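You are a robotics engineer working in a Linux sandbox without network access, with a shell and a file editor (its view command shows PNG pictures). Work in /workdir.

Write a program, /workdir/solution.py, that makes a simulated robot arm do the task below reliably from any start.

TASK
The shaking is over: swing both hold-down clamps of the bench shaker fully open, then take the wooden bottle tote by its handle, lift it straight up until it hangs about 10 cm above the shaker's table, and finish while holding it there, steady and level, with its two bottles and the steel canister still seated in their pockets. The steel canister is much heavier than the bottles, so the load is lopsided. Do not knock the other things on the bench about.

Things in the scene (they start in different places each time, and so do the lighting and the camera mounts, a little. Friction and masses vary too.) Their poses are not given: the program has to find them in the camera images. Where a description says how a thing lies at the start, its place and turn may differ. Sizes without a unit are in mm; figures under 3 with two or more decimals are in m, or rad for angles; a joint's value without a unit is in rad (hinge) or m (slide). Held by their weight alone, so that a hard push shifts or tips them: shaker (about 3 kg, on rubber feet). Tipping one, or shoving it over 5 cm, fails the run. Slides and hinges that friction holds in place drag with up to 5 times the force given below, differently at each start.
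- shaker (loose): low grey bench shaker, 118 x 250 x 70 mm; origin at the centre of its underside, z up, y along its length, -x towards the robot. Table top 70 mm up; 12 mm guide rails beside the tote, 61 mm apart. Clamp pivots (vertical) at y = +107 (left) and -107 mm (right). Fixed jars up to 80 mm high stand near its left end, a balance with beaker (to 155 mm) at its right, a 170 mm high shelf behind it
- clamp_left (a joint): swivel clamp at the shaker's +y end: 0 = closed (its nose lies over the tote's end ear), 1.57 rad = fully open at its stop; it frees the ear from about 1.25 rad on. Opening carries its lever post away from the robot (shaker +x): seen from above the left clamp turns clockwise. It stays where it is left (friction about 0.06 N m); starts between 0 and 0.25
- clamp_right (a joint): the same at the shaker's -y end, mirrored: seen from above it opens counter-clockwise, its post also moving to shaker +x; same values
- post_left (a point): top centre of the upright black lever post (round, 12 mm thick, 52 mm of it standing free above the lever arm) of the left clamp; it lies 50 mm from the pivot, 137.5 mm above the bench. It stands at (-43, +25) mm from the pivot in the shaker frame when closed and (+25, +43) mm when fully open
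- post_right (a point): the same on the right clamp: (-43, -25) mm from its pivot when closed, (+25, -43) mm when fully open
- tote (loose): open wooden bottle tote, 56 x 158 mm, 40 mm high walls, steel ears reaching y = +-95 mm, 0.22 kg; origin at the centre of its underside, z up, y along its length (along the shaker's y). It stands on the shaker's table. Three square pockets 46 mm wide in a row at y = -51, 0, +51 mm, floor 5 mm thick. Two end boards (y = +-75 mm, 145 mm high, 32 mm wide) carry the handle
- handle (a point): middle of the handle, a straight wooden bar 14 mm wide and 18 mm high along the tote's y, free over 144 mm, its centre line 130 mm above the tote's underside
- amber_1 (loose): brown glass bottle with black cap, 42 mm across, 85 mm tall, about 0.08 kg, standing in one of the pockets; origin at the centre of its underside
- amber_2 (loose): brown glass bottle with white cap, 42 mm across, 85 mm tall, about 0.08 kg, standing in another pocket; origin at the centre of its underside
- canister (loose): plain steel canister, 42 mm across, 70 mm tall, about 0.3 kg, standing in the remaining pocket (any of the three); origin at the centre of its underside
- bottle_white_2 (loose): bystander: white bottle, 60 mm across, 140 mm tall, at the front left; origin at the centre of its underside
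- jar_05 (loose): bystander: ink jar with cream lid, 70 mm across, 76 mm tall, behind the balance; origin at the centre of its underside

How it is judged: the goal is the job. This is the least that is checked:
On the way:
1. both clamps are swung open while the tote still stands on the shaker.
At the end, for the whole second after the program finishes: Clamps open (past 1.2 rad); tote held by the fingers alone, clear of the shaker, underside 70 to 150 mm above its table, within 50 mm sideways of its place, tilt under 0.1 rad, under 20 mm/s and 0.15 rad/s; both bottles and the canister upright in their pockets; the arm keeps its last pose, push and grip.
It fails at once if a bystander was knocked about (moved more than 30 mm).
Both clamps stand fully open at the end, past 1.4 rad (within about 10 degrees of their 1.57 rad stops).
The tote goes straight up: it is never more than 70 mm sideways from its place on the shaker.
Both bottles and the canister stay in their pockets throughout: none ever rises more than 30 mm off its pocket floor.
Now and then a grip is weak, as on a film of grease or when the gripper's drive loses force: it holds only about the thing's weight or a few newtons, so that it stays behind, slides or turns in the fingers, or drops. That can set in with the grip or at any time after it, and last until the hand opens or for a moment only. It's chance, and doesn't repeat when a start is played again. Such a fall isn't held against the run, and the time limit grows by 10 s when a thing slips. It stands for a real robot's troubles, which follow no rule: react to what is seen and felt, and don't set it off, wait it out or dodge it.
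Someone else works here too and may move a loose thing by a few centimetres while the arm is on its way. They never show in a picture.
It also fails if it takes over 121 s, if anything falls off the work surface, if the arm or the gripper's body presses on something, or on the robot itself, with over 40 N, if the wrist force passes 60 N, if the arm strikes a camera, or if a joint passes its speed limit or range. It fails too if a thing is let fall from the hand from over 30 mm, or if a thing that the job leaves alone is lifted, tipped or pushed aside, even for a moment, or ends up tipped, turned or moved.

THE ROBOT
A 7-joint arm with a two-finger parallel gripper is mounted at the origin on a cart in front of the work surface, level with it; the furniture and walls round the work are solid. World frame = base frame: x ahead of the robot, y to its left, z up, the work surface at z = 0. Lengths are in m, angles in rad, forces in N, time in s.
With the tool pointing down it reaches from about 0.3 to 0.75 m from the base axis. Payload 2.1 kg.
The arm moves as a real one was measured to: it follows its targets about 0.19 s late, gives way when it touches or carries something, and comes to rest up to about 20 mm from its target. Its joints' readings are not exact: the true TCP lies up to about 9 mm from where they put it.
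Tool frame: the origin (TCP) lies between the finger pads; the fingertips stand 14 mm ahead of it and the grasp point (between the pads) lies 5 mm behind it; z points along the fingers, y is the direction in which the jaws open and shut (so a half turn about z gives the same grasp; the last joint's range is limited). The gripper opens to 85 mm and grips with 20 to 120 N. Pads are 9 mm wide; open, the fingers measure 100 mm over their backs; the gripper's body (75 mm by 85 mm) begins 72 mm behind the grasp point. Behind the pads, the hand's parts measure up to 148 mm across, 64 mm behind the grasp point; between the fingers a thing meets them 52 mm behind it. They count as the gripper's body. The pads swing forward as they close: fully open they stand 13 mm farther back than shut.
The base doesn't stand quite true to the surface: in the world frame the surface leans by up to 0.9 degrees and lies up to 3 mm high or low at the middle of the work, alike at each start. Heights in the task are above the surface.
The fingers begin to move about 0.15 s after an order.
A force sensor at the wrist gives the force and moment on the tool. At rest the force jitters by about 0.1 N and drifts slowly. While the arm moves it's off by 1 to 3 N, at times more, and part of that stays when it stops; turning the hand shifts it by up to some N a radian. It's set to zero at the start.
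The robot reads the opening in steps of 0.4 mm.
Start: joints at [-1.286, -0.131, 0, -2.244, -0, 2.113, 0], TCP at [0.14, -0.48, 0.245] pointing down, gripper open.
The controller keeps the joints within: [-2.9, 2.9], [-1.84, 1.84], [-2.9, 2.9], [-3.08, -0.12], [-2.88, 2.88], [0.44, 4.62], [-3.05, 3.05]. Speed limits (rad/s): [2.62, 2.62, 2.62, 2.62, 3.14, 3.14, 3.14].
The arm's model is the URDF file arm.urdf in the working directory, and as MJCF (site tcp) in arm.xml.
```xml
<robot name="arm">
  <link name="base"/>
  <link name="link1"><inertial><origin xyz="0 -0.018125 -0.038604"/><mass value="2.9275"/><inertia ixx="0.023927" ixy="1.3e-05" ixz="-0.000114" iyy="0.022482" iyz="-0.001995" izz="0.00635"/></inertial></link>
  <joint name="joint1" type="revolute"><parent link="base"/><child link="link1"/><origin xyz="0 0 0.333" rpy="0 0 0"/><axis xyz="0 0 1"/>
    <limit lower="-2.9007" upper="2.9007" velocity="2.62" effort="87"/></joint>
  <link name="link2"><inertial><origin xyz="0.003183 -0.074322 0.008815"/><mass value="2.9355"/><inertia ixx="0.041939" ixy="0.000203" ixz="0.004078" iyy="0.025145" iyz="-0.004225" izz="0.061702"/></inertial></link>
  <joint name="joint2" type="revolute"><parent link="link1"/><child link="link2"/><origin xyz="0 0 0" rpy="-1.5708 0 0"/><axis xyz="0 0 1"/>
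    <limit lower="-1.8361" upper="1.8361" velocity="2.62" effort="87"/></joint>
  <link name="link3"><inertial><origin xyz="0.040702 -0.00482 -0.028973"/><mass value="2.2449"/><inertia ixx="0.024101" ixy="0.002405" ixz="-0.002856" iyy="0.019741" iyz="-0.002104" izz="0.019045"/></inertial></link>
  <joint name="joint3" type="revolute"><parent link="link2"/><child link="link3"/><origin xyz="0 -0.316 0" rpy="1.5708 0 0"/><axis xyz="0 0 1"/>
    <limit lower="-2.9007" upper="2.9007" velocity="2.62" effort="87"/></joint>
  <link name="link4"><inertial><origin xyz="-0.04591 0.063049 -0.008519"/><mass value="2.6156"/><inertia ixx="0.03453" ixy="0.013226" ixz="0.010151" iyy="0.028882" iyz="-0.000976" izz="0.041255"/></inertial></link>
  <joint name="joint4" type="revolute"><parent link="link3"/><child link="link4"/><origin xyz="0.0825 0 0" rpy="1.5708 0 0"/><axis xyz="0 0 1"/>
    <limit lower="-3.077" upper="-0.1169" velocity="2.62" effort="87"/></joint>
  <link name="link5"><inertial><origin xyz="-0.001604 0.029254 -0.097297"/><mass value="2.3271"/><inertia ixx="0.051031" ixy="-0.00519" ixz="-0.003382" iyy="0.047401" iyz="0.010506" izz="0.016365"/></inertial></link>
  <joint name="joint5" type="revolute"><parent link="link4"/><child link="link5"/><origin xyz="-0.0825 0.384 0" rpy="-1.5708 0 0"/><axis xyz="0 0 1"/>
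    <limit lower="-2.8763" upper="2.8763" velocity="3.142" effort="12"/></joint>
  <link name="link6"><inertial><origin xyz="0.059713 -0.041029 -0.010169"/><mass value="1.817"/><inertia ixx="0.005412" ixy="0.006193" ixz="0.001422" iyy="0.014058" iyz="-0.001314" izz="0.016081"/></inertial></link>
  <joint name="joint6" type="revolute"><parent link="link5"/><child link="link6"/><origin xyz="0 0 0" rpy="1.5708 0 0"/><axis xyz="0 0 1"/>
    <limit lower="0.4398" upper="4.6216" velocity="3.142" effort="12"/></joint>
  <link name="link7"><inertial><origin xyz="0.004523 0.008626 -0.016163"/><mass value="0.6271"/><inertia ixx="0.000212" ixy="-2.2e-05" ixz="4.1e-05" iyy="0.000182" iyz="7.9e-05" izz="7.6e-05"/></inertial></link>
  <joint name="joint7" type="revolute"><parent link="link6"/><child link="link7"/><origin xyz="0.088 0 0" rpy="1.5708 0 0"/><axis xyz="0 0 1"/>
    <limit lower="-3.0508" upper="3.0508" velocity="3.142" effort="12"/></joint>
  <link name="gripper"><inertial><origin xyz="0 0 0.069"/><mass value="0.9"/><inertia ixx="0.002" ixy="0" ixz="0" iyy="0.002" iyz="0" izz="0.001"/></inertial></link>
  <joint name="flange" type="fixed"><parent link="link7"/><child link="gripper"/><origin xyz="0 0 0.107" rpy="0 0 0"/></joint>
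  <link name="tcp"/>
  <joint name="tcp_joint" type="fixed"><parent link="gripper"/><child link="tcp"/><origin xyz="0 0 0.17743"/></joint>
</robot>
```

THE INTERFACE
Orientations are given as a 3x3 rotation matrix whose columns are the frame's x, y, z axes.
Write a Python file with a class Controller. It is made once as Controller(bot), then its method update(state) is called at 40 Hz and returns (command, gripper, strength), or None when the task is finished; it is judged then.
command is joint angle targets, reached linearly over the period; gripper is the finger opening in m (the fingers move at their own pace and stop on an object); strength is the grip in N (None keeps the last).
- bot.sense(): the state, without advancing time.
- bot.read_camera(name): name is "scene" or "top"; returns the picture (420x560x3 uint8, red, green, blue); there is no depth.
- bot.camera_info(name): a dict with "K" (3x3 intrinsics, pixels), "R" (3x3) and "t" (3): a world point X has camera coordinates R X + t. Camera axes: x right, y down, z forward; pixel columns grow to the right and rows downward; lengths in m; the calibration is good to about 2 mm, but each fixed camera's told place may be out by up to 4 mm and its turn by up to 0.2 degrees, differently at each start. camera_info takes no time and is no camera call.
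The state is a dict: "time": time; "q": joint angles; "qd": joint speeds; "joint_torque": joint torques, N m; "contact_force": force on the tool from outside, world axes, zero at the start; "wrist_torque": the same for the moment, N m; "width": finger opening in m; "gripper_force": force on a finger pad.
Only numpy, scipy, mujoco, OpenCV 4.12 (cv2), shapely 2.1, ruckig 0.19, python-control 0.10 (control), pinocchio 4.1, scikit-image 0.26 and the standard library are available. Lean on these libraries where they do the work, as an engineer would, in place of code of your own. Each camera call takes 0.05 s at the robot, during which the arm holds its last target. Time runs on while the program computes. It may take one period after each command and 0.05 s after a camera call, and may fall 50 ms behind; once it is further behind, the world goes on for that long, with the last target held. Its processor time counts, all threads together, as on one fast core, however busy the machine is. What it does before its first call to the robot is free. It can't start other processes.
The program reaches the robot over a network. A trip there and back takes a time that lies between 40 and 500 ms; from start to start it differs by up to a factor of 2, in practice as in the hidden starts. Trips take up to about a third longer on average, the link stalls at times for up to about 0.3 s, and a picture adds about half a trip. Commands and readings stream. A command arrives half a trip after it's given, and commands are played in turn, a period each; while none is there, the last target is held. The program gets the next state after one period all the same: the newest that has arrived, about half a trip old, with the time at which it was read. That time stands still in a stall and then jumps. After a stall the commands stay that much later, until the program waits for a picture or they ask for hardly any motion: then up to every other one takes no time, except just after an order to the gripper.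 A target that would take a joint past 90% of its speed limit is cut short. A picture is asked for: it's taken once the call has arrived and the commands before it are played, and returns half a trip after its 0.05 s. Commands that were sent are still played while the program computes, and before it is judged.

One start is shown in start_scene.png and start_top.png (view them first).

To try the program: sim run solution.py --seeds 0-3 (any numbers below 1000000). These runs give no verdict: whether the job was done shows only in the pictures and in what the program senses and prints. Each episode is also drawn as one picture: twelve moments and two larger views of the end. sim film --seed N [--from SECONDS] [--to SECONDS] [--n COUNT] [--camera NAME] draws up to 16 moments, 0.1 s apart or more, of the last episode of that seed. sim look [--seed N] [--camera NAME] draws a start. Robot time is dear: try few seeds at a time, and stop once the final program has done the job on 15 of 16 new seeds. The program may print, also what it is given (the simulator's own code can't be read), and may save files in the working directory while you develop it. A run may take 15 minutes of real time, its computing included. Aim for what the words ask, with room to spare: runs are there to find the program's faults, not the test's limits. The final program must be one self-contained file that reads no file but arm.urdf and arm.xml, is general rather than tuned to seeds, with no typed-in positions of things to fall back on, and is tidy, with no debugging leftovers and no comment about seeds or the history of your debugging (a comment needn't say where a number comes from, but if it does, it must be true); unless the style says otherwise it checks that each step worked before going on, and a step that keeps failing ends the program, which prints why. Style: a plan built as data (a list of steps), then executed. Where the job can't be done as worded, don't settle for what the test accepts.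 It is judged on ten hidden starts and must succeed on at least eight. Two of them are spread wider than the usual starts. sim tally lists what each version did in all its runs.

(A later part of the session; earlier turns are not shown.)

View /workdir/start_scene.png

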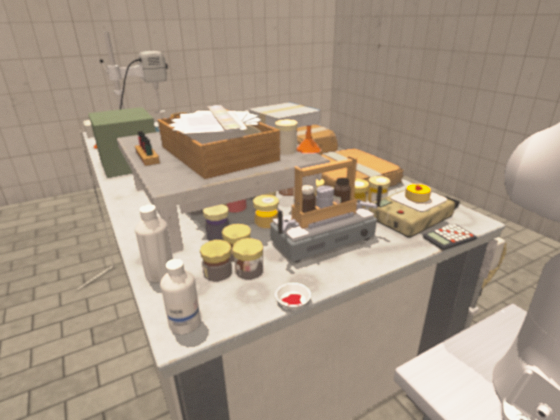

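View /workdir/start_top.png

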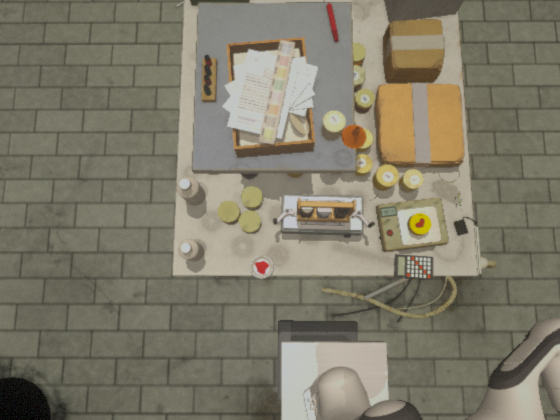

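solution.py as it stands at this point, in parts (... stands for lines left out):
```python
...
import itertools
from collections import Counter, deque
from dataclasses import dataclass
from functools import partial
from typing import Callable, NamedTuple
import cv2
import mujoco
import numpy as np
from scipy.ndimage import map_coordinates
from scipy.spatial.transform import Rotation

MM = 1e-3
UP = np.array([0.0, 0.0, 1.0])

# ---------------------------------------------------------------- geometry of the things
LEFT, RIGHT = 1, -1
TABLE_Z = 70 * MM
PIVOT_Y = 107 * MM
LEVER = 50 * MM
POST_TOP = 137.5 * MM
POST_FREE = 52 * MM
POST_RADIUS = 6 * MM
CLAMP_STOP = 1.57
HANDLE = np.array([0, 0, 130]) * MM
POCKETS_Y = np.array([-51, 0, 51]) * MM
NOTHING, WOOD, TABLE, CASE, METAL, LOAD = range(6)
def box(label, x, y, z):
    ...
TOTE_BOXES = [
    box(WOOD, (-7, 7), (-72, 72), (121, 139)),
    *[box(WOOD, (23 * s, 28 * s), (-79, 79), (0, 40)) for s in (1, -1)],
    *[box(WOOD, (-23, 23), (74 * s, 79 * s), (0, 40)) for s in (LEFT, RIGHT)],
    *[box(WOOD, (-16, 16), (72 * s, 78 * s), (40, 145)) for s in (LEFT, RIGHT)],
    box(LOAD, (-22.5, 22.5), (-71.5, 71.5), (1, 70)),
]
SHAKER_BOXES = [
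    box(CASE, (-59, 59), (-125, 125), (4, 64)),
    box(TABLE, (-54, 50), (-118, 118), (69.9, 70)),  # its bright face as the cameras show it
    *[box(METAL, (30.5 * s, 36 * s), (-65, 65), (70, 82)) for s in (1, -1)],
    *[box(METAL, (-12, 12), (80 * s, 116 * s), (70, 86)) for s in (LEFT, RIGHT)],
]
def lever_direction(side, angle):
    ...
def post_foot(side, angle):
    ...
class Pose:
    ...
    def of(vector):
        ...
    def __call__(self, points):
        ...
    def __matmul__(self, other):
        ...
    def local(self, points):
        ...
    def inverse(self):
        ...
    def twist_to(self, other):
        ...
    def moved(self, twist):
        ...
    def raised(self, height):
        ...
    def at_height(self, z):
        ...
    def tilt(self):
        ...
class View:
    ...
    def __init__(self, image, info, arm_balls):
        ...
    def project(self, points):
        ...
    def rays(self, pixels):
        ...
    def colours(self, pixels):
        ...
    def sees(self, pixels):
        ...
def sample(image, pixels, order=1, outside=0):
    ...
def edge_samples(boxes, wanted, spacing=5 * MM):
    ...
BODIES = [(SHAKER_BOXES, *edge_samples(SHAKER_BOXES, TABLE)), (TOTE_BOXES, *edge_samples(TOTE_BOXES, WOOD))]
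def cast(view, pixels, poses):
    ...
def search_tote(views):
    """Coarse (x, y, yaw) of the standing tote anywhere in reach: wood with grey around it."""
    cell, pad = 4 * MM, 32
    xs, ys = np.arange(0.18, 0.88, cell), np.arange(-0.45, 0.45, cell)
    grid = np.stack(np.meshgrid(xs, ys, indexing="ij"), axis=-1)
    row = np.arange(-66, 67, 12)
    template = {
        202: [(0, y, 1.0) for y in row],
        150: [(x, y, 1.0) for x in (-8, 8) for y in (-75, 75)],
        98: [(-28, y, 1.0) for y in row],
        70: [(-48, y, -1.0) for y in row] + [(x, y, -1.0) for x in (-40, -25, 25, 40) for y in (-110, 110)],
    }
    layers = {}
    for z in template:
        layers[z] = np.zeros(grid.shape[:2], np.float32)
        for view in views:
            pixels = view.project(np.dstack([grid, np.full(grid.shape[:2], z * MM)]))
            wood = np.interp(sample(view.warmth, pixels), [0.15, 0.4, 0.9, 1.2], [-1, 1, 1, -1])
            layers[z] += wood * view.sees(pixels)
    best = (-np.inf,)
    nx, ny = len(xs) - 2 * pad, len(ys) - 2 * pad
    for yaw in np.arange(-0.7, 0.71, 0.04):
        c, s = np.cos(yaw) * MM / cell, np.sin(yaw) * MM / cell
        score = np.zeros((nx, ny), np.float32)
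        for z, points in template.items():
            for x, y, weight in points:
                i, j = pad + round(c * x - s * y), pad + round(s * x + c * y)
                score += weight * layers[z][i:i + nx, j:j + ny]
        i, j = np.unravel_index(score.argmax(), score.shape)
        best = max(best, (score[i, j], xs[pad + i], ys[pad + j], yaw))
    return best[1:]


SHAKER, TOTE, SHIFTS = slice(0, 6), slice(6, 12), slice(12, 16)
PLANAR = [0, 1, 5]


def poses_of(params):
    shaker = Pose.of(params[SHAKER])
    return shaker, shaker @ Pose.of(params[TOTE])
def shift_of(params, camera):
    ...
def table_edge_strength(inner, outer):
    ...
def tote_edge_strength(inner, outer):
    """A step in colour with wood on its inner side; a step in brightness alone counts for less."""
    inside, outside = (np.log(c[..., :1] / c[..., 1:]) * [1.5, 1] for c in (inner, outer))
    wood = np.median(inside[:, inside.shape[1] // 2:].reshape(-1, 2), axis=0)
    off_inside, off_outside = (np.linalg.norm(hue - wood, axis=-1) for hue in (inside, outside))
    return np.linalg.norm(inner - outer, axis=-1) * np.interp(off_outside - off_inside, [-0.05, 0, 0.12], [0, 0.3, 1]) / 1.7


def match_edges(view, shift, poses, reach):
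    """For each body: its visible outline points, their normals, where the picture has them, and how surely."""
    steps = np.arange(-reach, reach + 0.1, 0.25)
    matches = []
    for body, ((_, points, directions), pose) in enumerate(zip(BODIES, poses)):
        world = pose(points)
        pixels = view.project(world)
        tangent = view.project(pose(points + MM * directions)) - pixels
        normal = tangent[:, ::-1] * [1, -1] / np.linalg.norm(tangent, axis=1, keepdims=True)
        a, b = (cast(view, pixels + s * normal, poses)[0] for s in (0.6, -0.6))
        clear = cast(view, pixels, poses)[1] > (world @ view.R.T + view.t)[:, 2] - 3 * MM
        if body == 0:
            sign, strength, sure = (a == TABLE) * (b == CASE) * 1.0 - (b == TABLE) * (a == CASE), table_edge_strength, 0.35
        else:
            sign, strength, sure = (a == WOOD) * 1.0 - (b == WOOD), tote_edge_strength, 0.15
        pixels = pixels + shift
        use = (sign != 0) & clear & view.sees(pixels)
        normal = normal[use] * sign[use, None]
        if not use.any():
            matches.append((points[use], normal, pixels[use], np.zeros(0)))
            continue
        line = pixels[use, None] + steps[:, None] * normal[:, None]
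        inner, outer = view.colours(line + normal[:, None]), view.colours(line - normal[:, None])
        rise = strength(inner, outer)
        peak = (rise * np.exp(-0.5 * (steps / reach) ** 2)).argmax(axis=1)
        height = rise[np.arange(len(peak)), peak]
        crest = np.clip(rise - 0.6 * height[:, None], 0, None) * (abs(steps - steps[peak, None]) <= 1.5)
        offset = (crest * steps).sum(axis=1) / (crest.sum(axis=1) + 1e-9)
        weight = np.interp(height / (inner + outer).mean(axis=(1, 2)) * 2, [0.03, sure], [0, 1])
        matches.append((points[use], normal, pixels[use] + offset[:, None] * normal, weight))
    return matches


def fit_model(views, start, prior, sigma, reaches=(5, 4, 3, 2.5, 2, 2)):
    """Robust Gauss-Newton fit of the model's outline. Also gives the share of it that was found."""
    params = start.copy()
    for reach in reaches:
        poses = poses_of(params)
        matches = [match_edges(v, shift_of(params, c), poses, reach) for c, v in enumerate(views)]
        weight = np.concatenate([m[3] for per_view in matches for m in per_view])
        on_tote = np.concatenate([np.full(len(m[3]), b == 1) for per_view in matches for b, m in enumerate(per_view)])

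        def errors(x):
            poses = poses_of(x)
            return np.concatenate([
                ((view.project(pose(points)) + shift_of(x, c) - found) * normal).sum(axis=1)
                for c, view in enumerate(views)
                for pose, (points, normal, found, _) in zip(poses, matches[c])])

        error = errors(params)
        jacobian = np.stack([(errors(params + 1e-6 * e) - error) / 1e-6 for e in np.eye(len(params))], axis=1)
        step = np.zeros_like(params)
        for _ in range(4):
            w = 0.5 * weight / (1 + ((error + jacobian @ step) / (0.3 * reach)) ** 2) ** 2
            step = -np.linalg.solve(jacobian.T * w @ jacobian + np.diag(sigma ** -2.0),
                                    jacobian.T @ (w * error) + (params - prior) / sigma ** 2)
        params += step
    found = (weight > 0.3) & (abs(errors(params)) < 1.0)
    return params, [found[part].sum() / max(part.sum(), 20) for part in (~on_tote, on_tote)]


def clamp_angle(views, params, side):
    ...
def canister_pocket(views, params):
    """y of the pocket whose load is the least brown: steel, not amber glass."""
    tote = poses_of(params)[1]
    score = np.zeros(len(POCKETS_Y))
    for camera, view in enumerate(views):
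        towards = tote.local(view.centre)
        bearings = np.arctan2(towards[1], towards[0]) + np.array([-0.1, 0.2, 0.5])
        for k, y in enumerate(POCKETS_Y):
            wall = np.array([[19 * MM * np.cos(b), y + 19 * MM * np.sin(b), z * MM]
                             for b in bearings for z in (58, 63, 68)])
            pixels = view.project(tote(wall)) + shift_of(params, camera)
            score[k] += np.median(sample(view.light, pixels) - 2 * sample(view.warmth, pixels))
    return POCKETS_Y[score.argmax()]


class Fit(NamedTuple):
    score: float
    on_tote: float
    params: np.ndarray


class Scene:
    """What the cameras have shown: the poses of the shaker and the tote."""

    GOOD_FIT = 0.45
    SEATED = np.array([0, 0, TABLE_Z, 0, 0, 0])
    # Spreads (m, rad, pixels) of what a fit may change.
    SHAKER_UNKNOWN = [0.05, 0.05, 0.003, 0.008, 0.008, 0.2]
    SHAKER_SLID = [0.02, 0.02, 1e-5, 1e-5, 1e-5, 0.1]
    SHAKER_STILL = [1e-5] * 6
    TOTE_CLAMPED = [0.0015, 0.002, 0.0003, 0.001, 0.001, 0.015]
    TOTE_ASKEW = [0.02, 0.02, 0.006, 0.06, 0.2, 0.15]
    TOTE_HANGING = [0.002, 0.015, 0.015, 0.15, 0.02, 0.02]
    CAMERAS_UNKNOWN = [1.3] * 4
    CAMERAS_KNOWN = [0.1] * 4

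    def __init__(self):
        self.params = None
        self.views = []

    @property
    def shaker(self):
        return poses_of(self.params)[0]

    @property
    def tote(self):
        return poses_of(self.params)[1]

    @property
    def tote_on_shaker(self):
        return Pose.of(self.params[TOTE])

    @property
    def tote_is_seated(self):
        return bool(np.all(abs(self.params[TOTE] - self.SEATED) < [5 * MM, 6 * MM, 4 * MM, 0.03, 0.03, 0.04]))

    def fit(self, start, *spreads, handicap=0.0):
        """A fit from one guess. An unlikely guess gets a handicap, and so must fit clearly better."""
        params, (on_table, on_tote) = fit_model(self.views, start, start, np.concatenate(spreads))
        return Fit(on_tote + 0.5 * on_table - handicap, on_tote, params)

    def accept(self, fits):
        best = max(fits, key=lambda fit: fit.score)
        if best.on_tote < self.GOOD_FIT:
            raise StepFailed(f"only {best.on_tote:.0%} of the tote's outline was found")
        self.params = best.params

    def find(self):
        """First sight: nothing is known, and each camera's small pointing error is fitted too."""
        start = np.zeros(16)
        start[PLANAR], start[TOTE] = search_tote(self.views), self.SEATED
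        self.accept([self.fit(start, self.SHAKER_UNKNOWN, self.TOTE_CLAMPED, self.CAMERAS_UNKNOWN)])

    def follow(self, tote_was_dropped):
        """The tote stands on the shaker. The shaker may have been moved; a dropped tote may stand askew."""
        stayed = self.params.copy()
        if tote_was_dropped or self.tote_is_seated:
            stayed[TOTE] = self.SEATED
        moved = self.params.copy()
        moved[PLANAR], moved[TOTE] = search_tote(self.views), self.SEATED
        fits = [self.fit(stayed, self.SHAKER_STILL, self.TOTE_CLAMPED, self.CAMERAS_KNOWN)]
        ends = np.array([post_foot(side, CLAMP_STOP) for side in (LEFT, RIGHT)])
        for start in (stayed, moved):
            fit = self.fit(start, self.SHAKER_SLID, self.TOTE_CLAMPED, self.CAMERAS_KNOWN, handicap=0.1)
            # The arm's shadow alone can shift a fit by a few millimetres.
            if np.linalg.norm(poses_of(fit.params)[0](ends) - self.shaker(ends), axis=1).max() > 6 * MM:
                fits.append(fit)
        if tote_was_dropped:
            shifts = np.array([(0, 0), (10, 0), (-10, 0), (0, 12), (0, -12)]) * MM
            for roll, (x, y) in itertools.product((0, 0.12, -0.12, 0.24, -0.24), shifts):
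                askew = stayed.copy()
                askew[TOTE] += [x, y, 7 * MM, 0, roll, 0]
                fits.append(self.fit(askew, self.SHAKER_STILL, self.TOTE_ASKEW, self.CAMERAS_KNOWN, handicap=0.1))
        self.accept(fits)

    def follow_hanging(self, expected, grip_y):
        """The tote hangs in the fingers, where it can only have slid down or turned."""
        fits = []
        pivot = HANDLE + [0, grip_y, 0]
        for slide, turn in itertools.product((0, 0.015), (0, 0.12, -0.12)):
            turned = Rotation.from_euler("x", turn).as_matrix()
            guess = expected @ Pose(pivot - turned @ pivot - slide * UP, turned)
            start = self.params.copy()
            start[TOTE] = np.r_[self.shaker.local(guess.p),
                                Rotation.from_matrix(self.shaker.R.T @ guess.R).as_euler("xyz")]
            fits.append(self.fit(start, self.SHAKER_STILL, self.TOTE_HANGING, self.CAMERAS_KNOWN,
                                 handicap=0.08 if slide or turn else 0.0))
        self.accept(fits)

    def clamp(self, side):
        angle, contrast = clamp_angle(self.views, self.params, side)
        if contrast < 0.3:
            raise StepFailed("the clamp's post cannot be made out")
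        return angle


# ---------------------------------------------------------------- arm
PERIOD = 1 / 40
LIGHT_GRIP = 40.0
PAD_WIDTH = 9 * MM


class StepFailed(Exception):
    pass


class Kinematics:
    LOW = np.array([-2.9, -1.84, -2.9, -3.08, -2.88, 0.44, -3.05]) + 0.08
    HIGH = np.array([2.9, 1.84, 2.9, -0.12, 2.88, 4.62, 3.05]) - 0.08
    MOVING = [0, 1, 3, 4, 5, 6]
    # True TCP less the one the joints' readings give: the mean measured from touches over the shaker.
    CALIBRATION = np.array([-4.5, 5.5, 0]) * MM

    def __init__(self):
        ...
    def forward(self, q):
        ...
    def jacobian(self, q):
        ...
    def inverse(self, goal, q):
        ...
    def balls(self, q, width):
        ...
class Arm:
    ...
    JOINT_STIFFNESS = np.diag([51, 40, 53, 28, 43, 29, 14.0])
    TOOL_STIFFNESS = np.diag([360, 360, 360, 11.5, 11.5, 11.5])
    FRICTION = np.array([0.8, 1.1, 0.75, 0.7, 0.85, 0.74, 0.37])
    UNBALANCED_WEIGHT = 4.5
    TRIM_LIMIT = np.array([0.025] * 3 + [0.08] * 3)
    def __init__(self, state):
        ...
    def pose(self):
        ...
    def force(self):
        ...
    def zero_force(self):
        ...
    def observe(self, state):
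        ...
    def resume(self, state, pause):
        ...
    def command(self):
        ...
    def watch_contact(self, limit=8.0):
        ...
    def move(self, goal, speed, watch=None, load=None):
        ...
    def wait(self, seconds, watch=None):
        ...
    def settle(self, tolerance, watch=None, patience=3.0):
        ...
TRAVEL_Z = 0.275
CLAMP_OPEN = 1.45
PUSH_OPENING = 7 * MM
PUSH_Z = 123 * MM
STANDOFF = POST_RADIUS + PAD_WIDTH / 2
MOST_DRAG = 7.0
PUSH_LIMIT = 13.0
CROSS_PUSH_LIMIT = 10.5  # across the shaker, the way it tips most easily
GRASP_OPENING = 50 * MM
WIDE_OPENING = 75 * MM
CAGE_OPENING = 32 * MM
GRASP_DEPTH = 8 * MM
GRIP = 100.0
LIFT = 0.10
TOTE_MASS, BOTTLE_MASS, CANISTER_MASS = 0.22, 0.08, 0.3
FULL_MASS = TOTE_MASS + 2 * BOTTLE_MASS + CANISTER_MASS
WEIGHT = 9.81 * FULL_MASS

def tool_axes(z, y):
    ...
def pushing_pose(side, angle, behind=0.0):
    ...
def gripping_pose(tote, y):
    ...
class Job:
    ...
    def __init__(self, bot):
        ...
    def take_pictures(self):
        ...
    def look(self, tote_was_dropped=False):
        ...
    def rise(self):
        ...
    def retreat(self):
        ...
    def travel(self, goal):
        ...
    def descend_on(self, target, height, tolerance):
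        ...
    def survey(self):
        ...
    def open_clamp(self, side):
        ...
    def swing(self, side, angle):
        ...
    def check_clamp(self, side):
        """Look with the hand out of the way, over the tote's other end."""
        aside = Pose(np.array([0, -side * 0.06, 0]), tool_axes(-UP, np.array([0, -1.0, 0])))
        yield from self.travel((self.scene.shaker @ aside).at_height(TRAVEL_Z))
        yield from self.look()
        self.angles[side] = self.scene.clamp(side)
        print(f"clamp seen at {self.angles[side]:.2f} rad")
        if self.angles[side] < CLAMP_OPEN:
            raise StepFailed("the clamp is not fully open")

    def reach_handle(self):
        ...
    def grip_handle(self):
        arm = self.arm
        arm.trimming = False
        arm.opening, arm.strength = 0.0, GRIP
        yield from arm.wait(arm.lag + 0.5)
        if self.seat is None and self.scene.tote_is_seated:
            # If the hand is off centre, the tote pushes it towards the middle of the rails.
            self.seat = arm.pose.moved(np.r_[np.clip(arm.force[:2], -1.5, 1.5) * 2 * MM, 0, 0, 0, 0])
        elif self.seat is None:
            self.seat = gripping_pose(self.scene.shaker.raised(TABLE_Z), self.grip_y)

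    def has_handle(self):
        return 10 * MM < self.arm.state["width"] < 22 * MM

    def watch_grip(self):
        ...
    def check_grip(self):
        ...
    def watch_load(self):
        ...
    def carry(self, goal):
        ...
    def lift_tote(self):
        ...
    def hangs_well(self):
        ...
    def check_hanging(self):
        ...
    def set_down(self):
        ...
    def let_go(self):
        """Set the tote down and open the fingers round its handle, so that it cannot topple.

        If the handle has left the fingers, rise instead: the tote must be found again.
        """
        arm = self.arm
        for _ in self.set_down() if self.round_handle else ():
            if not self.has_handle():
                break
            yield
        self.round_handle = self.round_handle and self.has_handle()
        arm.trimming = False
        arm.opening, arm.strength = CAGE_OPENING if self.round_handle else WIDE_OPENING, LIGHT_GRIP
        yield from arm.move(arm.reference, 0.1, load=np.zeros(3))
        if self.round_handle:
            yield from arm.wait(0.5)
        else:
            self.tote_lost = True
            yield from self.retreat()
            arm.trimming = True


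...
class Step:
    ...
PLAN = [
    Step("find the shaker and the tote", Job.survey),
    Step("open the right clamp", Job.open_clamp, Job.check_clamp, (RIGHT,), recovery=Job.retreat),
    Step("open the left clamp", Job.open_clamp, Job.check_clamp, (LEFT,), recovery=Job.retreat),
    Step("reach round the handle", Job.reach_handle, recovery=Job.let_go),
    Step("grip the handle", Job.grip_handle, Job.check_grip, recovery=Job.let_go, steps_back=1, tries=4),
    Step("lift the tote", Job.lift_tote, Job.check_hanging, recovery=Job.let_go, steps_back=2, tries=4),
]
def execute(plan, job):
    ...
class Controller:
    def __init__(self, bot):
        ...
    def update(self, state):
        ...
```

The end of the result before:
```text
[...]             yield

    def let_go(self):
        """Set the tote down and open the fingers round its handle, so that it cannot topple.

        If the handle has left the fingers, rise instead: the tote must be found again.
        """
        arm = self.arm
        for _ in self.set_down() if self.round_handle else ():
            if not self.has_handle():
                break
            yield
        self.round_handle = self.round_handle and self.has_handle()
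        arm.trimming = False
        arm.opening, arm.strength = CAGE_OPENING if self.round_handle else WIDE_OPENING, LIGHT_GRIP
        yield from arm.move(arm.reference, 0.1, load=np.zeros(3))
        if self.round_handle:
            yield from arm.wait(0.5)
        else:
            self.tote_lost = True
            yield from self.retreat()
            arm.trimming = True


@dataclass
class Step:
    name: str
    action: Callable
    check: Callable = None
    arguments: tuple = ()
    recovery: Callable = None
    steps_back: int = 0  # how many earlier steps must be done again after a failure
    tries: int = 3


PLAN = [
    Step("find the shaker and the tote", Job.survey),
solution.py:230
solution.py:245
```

```bash
cd /workdir; python - <<'E'
exec(open('/workdir/ed.py').read())
sub('''class StepFailed(Exception):
    pass


''','')
sub('''UP = np.array([0.0, 0.0, 1.0])
''','''UP = np.array([0.0, 0.0, 1.0])


class StepFailed(Exception):
    """A step of the plan did not work; the message says why."""

''')
sub('''    return np.linalg.norm(inner - outer, axis=-1) * np.interp(off_outside - off_inside, [-0.05, 0, 0.12], [0, 0.3, 1]) / 1.7
''','''    leaves_wood = np.interp(off_outside - off_inside, [-0.05, 0, 0.12], [0, 0.3, 1])
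    return leaves_wood * np.sqrt(((inner - outer) ** 2).mean(axis=-1))
''')
sub('''            sign, strength, sure = (a == TABLE) * (b == CASE) * 1.0 - (b == TABLE) * (a == CASE), table_edge_strength, 0.35
''','''            sign = (a == TABLE) * (b == CASE) * 1.0 - (b == TABLE) * (a == CASE)
            strength, sure = table_edge_strength, 0.35
''')
sub('''            sign, strength, sure = (a == WOOD) * 1.0 - (b == WOOD), tote_edge_strength, 0.15
''','''            sign = (a == WOOD) * 1.0 - (b == WOOD)
            strength, sure = tote_edge_strength, 0.15
''')
sub("def fit_model(views, start, prior, sigma,","def fit_model(views, start, sigma,")
sub("(params - prior)","(params - start)")
sub("fit_model(self.views, start, start,","fit_model(self.views, start,")
sub("SHAKER, TOTE, SHIFTS =","# The fitted parameters: the shaker's pose, the tote's pose on it, and a pixel shift for each camera.\nSHAKER, TOTE, SHIFTS =")
sub("    template = {\n","    template = {  # height above the bench: (x, y, +1 for wood or -1 for grey), in mm\n")
sub("itertools.product((0, 0.015), (0, 0.12","itertools.product((0, 0.015, -0.012), (0, 0.12")
sub("can only have slid down or turned","can only sit higher or lower than expected, or turned")
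sub("the mean measured from touches over the shaker","as estimated from touches on the posts and the handle")
sub('''        yield from arm.wait(arm.lag + 0.5)
''','''        for _ in arm.wait(arm.lag + 1.5):
            if arm.state["width"] < HANDLE_READS[1]:
                break
            yield
        yield from arm.wait(0.5)
''')
sub('return 10 * MM < self.arm.state["width"] < 22 * MM','return HANDLE_READS[0] < self.arm.state["width"] < HANDLE_READS[1]')
sub("GRASP_DEPTH =","HANDLE_READS = (10 * MM, 22 * MM)  # openings at which the pads can be on the handle\nGRASP_DEPTH =")
sub("        arm.opening, arm.strength = CAGE_OPENING if self.round_handle else WIDE_OPENING, LIGHT_GRIP\n","        arm.opening = CAGE_OPENING if self.round_handle else WIDE_OPENING\n        arm.strength = LIGHT_GRIP\n")
sub('print(f"clamp seen at','''print(f"{'left' if side == LEFT else 'right'} clamp seen at''')
save()
E
awk 'length>120{print FILENAME":"FNR}' solution.py; tail -50 solution.py; sim run solution.py --seeds 100-107 | grep -v "printed\|done: \(find\|open\|grip\|reach\)"
```

```text
    arguments: tuple = ()
    recovery: Callable = None
    steps_back: int = 0  # how many earlier steps must be done again after a failure
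    tries: int = 3


PLAN = [
    Step("find the shaker and the tote", Job.survey),
    Step("open the right clamp", Job.open_clamp, Job.check_clamp, (RIGHT,), recovery=Job.retreat),
    Step("open the left clamp", Job.open_clamp, Job.check_clamp, (LEFT,), recovery=Job.retreat),
    Step("reach round the handle", Job.reach_handle, recovery=Job.let_go),
    Step("grip the handle", Job.grip_handle, Job.check_grip, recovery=Job.let_go, steps_back=1, tries=4),
    Step("lift the tote", Job.lift_tote, Job.check_hanging, recovery=Job.let_go, steps_back=2, tries=4),
]


def execute(plan, job):
    index, failures = 0, Counter()
    while index < len(plan):
        step = plan[index]
        try:
            yield from step.action(job, *step.arguments)
            if step.check:
                yield from step.check(job, *step.arguments)
        except StepFailed as failure:
            print(f"{job.arm.state['time']:.1f} s: failed to {step.name}: {failure}")
            if step.recovery:
                yield from step.recovery(job)
            failures[index] += 1
            if failures[index] == step.tries:
                print(f"giving up: could not {step.name} in {step.tries} tries: {failure}")
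                return
            index -= step.steps_back
        else:
            print(f"{job.arm.state['time']:.1f} s: done: {step.name}")
            index += 1


class Controller:
    def __init__(self, bot):
        self.job = Job(bot)
        self.run = execute(PLAN, self.job)

    def update(self, state):
        self.job.arm.observe(state)
        try:
            next(self.run)
        except StopIteration:
            return None
        return self.job.arm.command()
seed 100: ran (54.28 s, 1.99 s of it while the program computed)
  peaks (forces smoothed over 0.04 s; joint_speed as a share of its limit): {'wrist_N': 7.15, 'joint_speed': 0.4}
    right clamp seen at 1.59 rad
    left clamp seen at 1.50 rad
    tote seen 102 mm up, 3 mm aside, tilted 0.011 rad, slid 1 mm; it weighs 6.7 N
    52.6 s: done: lift the tote
seed 101: ran (56.12 s, 2.07 s of it while the program computed)
  peaks (forces smoothed over 0.04 s; joint_speed as a share of its limit): {'wrist_N': 8.06, 'joint_speed': 0.41}
    right clamp seen at 1.56 rad
    left clamp seen at 1.54 rad
    tote seen 103 mm up, 6 mm aside, tilted 0.018 rad, slid -2 mm; it weighs 7.7 N
    54.4 s: done: lift the tote
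seed 102: ran (61.03 s, 1.95 s of it while the program computed)
  peaks (forces smoothed over 0.04 s; joint_speed as a share of its limit): {'wrist_N': 7.52, 'joint_speed': 0.39}
    right clamp seen at 1.55 rad
    left clamp seen at 1.56 rad
    tote seen 101 mm up, 3 mm aside, tilted 0.007 rad, slid 2 mm; it weighs 6.4 N
    59.2 s: done: lift the tote
seed 103: ran (63.43 s, 2.37 s of it while the program computed)
  peaks (forces smoothed over 0.04 s; joint_speed as a share of its limit): {'wrist_N': 8.34, 'joint_speed': 0.39}
    right clamp seen at 1.60 rad
    left clamp seen at 1.60 rad
    tote seen 101 mm up, 3 mm aside, tilted 0.028 rad, slid 3 mm; it weighs 6.1 N
    61.5 s: done: lift the tote
seed 104: ran (59.43 s, 2.27 s of it while the program computed)
  peaks (forces smoothed over 0.04 s; joint_speed as a share of its limit): {'wrist_N': 9.51, 'joint_speed': 0.41}
    right clamp seen at 1.56 rad
    left clamp seen at 1.57 rad
    tote seen 101 mm up, 2 mm aside, tilted 0.001 rad, slid 4 mm; it weighs 6.8 N
    57.7 s: done: lift the tote
seed 105: ran (56.46 s, 2.11 s of it while the program computed)
  peaks (forces smoothed over 0.04 s; joint_speed as a share of its limit): {'wrist_N': 8.82, 'joint_speed': 0.41}
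    right clamp seen at 1.56 rad
    left clamp seen at 1.57 rad
    tote seen 103 mm up, 4 mm aside, tilted 0.018 rad, slid -1 mm; it weighs 6.8 N
    54.8 s: done: lift the tote
seed 106: ran (55.95 s, 2.01 s of it while the program computed)
  peaks (forces smoothed over 0.04 s; joint_speed as a share of its limit): {'wrist_N': 8.21, 'joint_speed': 0.38}
    right clamp seen at 1.57 rad
    left clamp seen at 1.58 rad
    tote seen 103 mm up, 2 mm aside, tilted 0.007 rad, slid 0 mm; it weighs 6.7 N
    54.3 s: done: lift the tote
seed 107: ran (55.33 s, 2.08 s of it while the program computed)
  peaks (forces smoothed over 0.04 s; joint_speed as a share of its limit): {'wrist_N': 7.74, 'joint_speed': 0.41}
    right clamp seen at 1.57 rad
    left clamp seen at 1.58 rad
    tote seen 103 mm up, 3 mm aside, tilted 0.011 rad, slid 1 mm; it weighs 6.4 N
    53.7 s: done: lift the tote
seed 100 drawn, picture: /workdir/pics/film_42_100.png
seed 101 drawn, picture: /workdir/pics/film_42_101.png
seed 102 drawn, picture: /workdir/pics/film_42_102.png
seed 103 drawn, picture: /workdir/pics/film_42_103.png
seed 104 drawn, picture: /workdir/pics/film_42_104.png
seed 105 drawn, picture: /workdir/pics/film_42_105.png
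seed 106 drawn, picture: /workdir/pics/film_42_106.png
seed 107 drawn, picture: /workdir/pics/film_42_107.png
8 run
```

```bash
cd /workdir; sim run solution.py --seeds 108-115 | grep -v "printed\|done: \(find\|open\|grip\|reach\)"; sim tally; python - <<'E'
import cv2,glob,numpy as np
o=[]
for s in range(100,116):
    im=cv2.imread(sorted(glob.glob(f'/workdir/pics/film_*_{s}.png'))[-1])[675:,600:]
    c=cv2.resize(im[60:330,190:460],(450,450),interpolation=cv2.INTER_CUBIC);cv2.putText(c,str(s),(5,25),0,.8,(0,255,255),2);o.append(c)
cv2.imwrite('/workdir/v.png',np.vstack([np.hstack(o[i:i+4]) for i in range(0,16,4)]))
E
```

View /workdir/v.png

```text
seed 108: ran (61.29 s, 1.77 s of it while the program computed)
  peaks (forces smoothed over 0.04 s; joint_speed as a share of its limit): {'wrist_N': 9.57, 'joint_speed': 0.39}
    right clamp seen at 1.57 rad
    left clamp seen at 1.56 rad
    tote seen 101 mm up, 2 mm aside, tilted 0.015 rad, slid 1 mm; it weighs 7.3 N
    59.4 s: done: lift the tote
seed 109: ran (56.94 s, 1.86 s of it while the program computed)
  peaks (forces smoothed over 0.04 s; joint_speed as a share of its limit): {'wrist_N': 8.27, 'joint_speed': 0.39}
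    right clamp seen at 1.58 rad
    left clamp seen at 1.54 rad
    tote seen 100 mm up, 2 mm aside, tilted 0.013 rad, slid 2 mm; it weighs 7.2 N
    55.2 s: done: lift the tote
seed 110: ran (57.53 s, 2.11 s of it while the program computed)
  peaks (forces smoothed over 0.04 s; joint_speed as a share of its limit): {'wrist_N': 8.07, 'joint_speed': 0.39}
    right clamp seen at 1.57 rad
    left clamp seen at 1.51 rad
    tote seen 99 mm up, 5 mm aside, tilted 0.012 rad, slid 4 mm; it weighs 7.4 N
    55.8 s: done: lift the tote
seed 111: ran (57.03 s, 2.18 s of it while the program computed)
  peaks (forces smoothed over 0.04 s; joint_speed as a share of its limit): {'wrist_N': 9.6, 'joint_speed': 0.41}
    right clamp seen at 1.57 rad
    left clamp seen at 1.59 rad
    tote seen 103 mm up, 0 mm aside, tilted 0.006 rad, slid 0 mm; it weighs 6.4 N
    55.3 s: done: lift the tote
seed 112: ran (61.42 s, 2.04 s of it while the program computed)
  peaks (forces smoothed over 0.04 s; joint_speed as a share of its limit): {'wrist_N': 9.53, 'joint_speed': 0.39}
    right clamp seen at 1.58 rad
    left clamp seen at 1.56 rad
    tote seen 103 mm up, 3 mm aside, tilted 0.012 rad, slid 1 mm; it weighs 6.7 N
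    59.6 s: done: lift the tote
seed 113: ran (60.19 s, 2.02 s of it while the program computed)
  peaks (forces smoothed over 0.04 s; joint_speed as a share of its limit): {'wrist_N': 7.58, 'joint_speed': 0.41}
    right clamp seen at 1.56 rad
    left clamp seen at 1.59 rad
    tote seen 105 mm up, 3 mm aside, tilted 0.007 rad, slid -1 mm; it weighs 7.0 N
    58.4 s: done: lift the tote
seed 114: ran (57.34 s, 2.01 s of it while the program computed)
  peaks (forces smoothed over 0.04 s; joint_speed as a share of its limit): {'wrist_N': 7.64, 'joint_speed': 0.41}
    right clamp seen at 1.60 rad
    left clamp seen at 1.56 rad
    tote seen 101 mm up, 2 mm aside, tilted 0.007 rad, slid 3 mm; it weighs 6.1 N
    55.7 s: done: lift the tote
seed 115: ran (61.11 s, 1.93 s of it while the program computed)
  peaks (forces smoothed over 0.04 s; joint_speed as a share of its limit): {'wrist_N': 7.41, 'joint_speed': 0.4}
    right clamp seen at 1.57 rad
    left clamp seen at 1.58 rad
    tote seen 101 mm up, 2 mm aside, tilted 0.019 rad, slid 1 mm; it weighs 6.9 N
    59.2 s: done: lift the tote
seed 108 drawn, picture: /workdir/pics/film_50_108.png
seed 109 drawn, picture: /workdir/pics/film_50_109.png
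seed 110 drawn, picture: /workdir/pics/film_50_110.png
seed 111 drawn, picture: /workdir/pics/film_50_111.png
seed 112 drawn, picture: /workdir/pics/film_50_112.png
seed 113 drawn, picture: /workdir/pics/film_50_113.png
seed 114 drawn, picture: /workdir/pics/film_50_114.png
seed 115 drawn, picture: /workdir/pics/film_50_115.png
8 run
version 1, probe.py: 2 runs, on seeds 0-1; peak wrist force 0 N, highest fall 0 mm, largest shift of a thing to be left alone 0 mm
version 2, probe.py: 10 runs, on seeds 2-11; peak wrist force 0 N, highest fall 0 mm, largest shift of a thing to be left alone 0 mm
version 3, exp.py: 2 runs, on seeds 0-1; peak wrist force 1 N, highest fall 0 mm, largest shift of a thing to be left alone 0 mm
version 4, dbg.py: 2 runs, on seeds 0-1; peak wrist force 14 N, highest fall 0 mm, largest shift of a thing to be left alone 0 mm
version 5, dbg.py: 3 runs, on seeds 1-3; peak wrist force 11 N, highest fall 0 mm, largest shift of a thing to be left alone 0 mm
version 6, dbg.py: 6 runs, on seeds 4-9; peak wrist force 11 N, highest fall 0 mm, largest shift of a thing to be left alone 0 mm
version 7, inj.py: 2 runs, on seeds 7-8; peak wrist force 12 N, highest fall 32 mm, largest shift of a thing to be left alone 0 mm
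version 8, inj.py: 2 runs, on seeds 7-8; peak wrist force 10 N, highest fall 1 mm, largest shift of a thing to be left alone 0 mm
version 9, inj.py: 3 runs, on seeds 4-6; peak wrist force 11 N, highest fall 5 mm, largest shift of a thing to be left alone 0 mm
version 10, inj.py: 2 runs, on seeds 4-5; peak wrist force 10 N, highest fall 2 mm, largest shift of a thing to be left alone 0 mm
version 11, solution.py as it stands: 16 runs, on seeds 100-115; peak wrist force 10 N, highest fall 0 mm, largest shift of a thing to be left alone 0 mm
```

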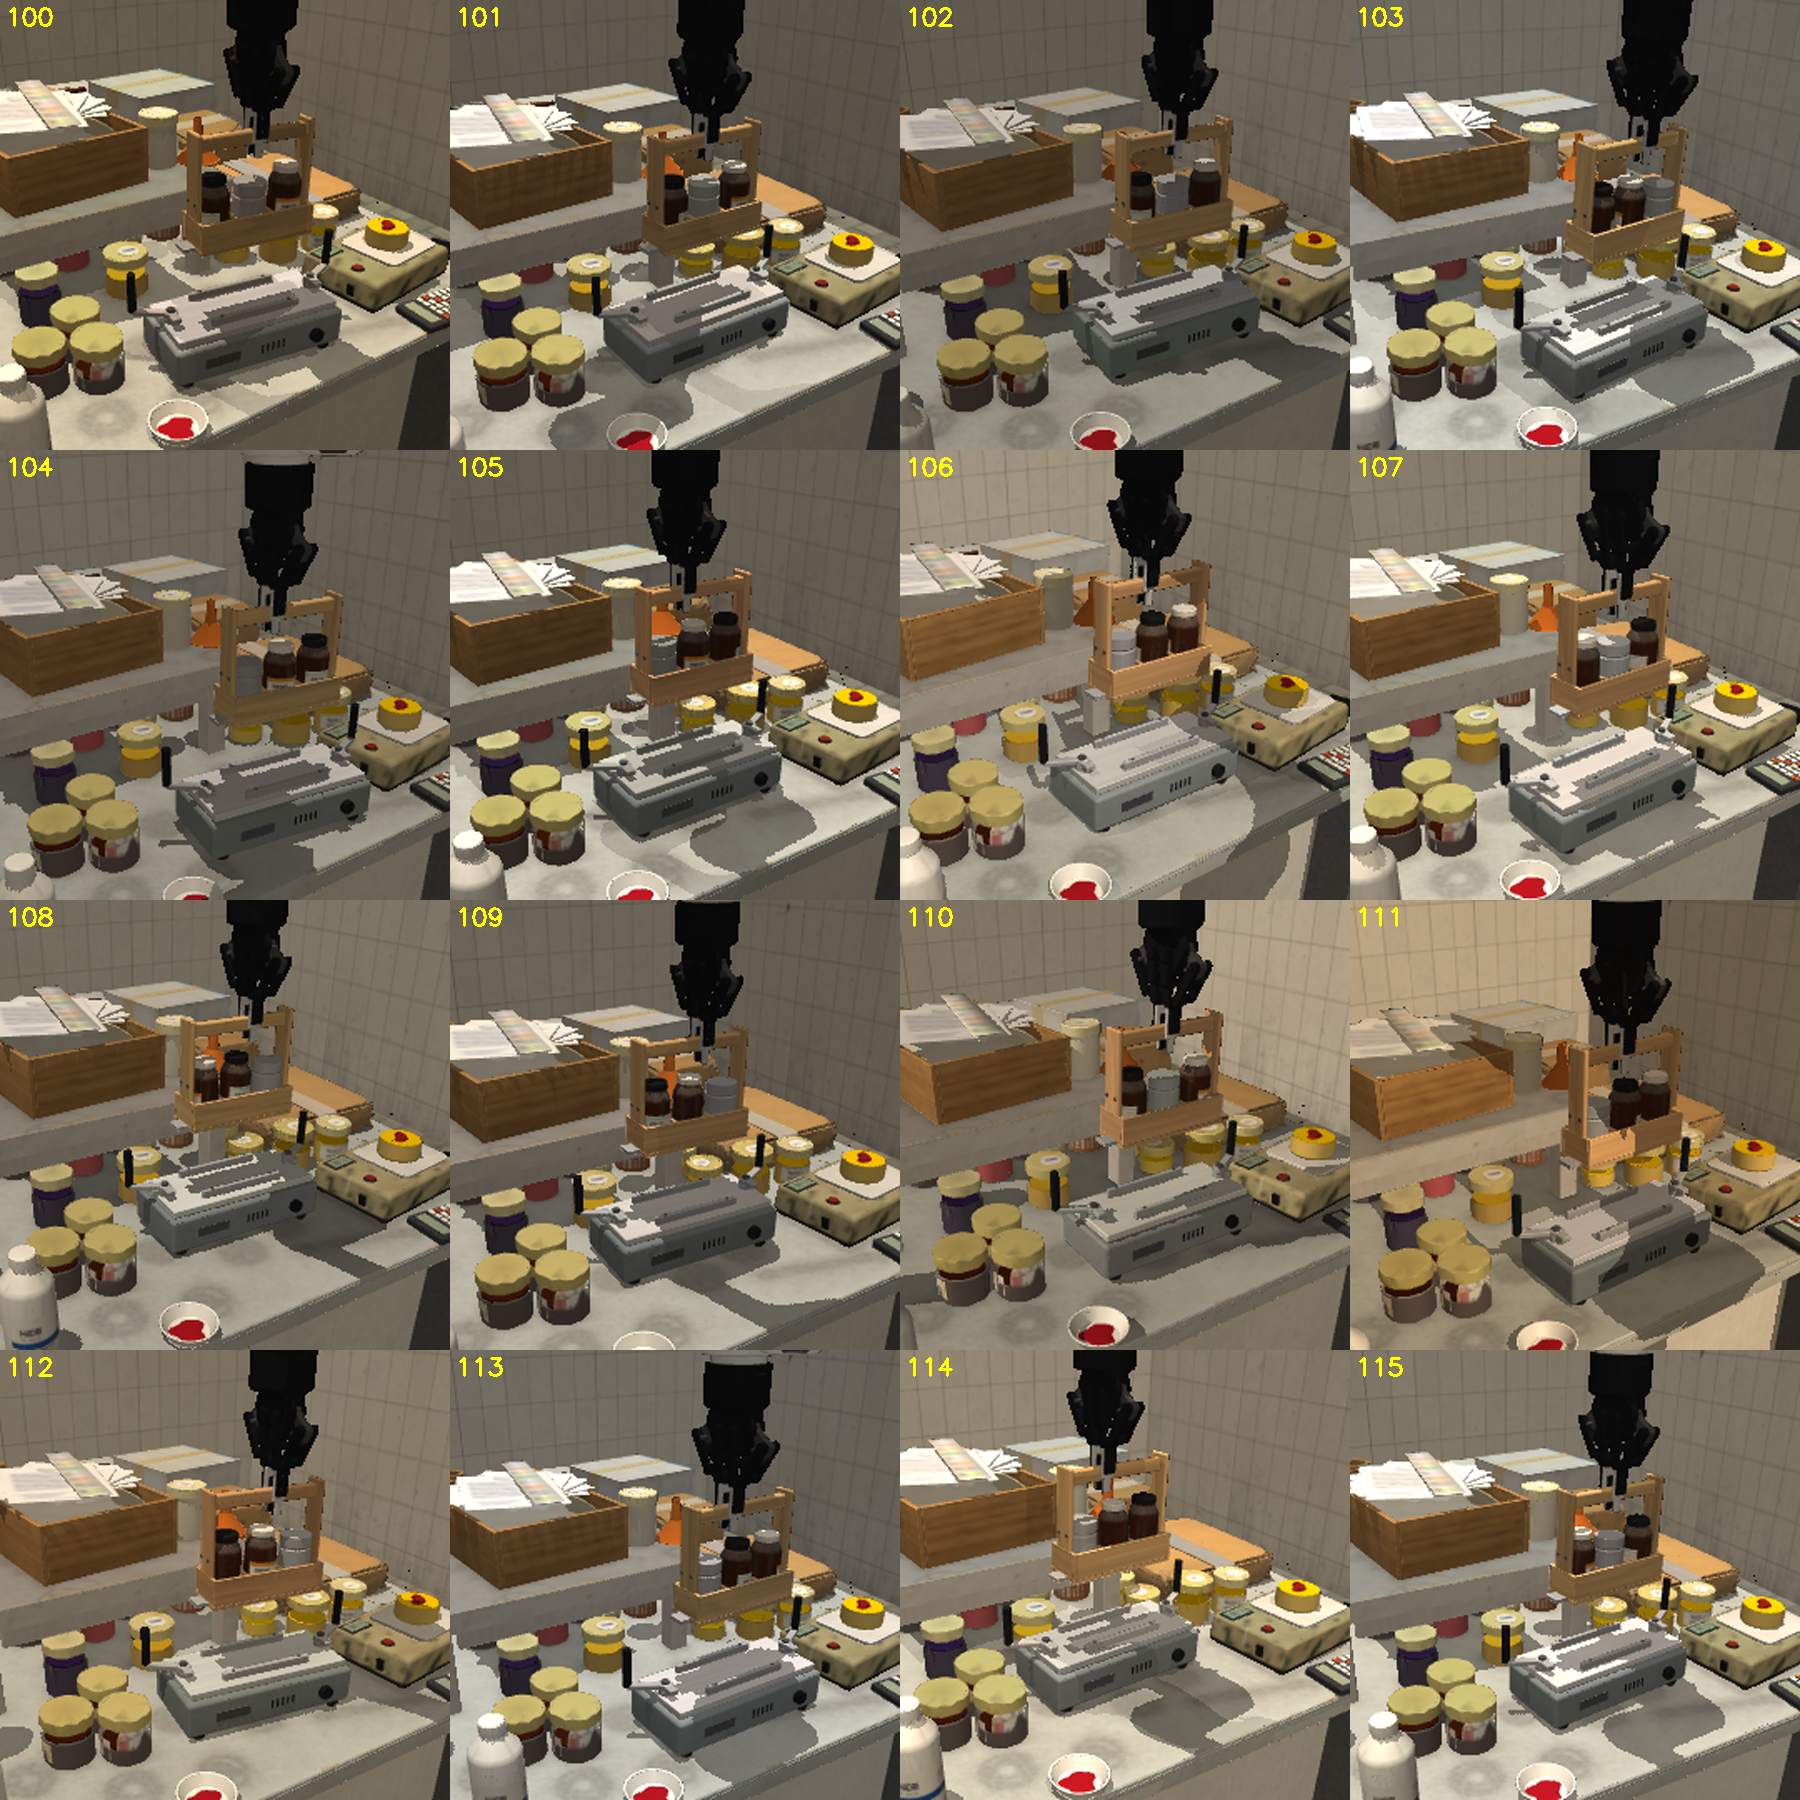

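```bash
cd /workdir; mkdir -p dev; for f in *; do case $f in solution.py|arm.urdf|arm.xml|start_*.png|pics|dev) ;; *) mv "$f" dev/;; esac; done; ls; grep -n -i "seed\|pickle\|open(" solution.py; sim tally | tail -1
```

```text
arm.urdf
arm.xml
dev
pics
solution.py
start_scene.png
start_top.png
version 11, solution.py as it stands: 16 runs, on seeds 100-115; peak wrist force 10 N, highest fall 0 mm, largest shift of a thing to be left alone 0 mm
```

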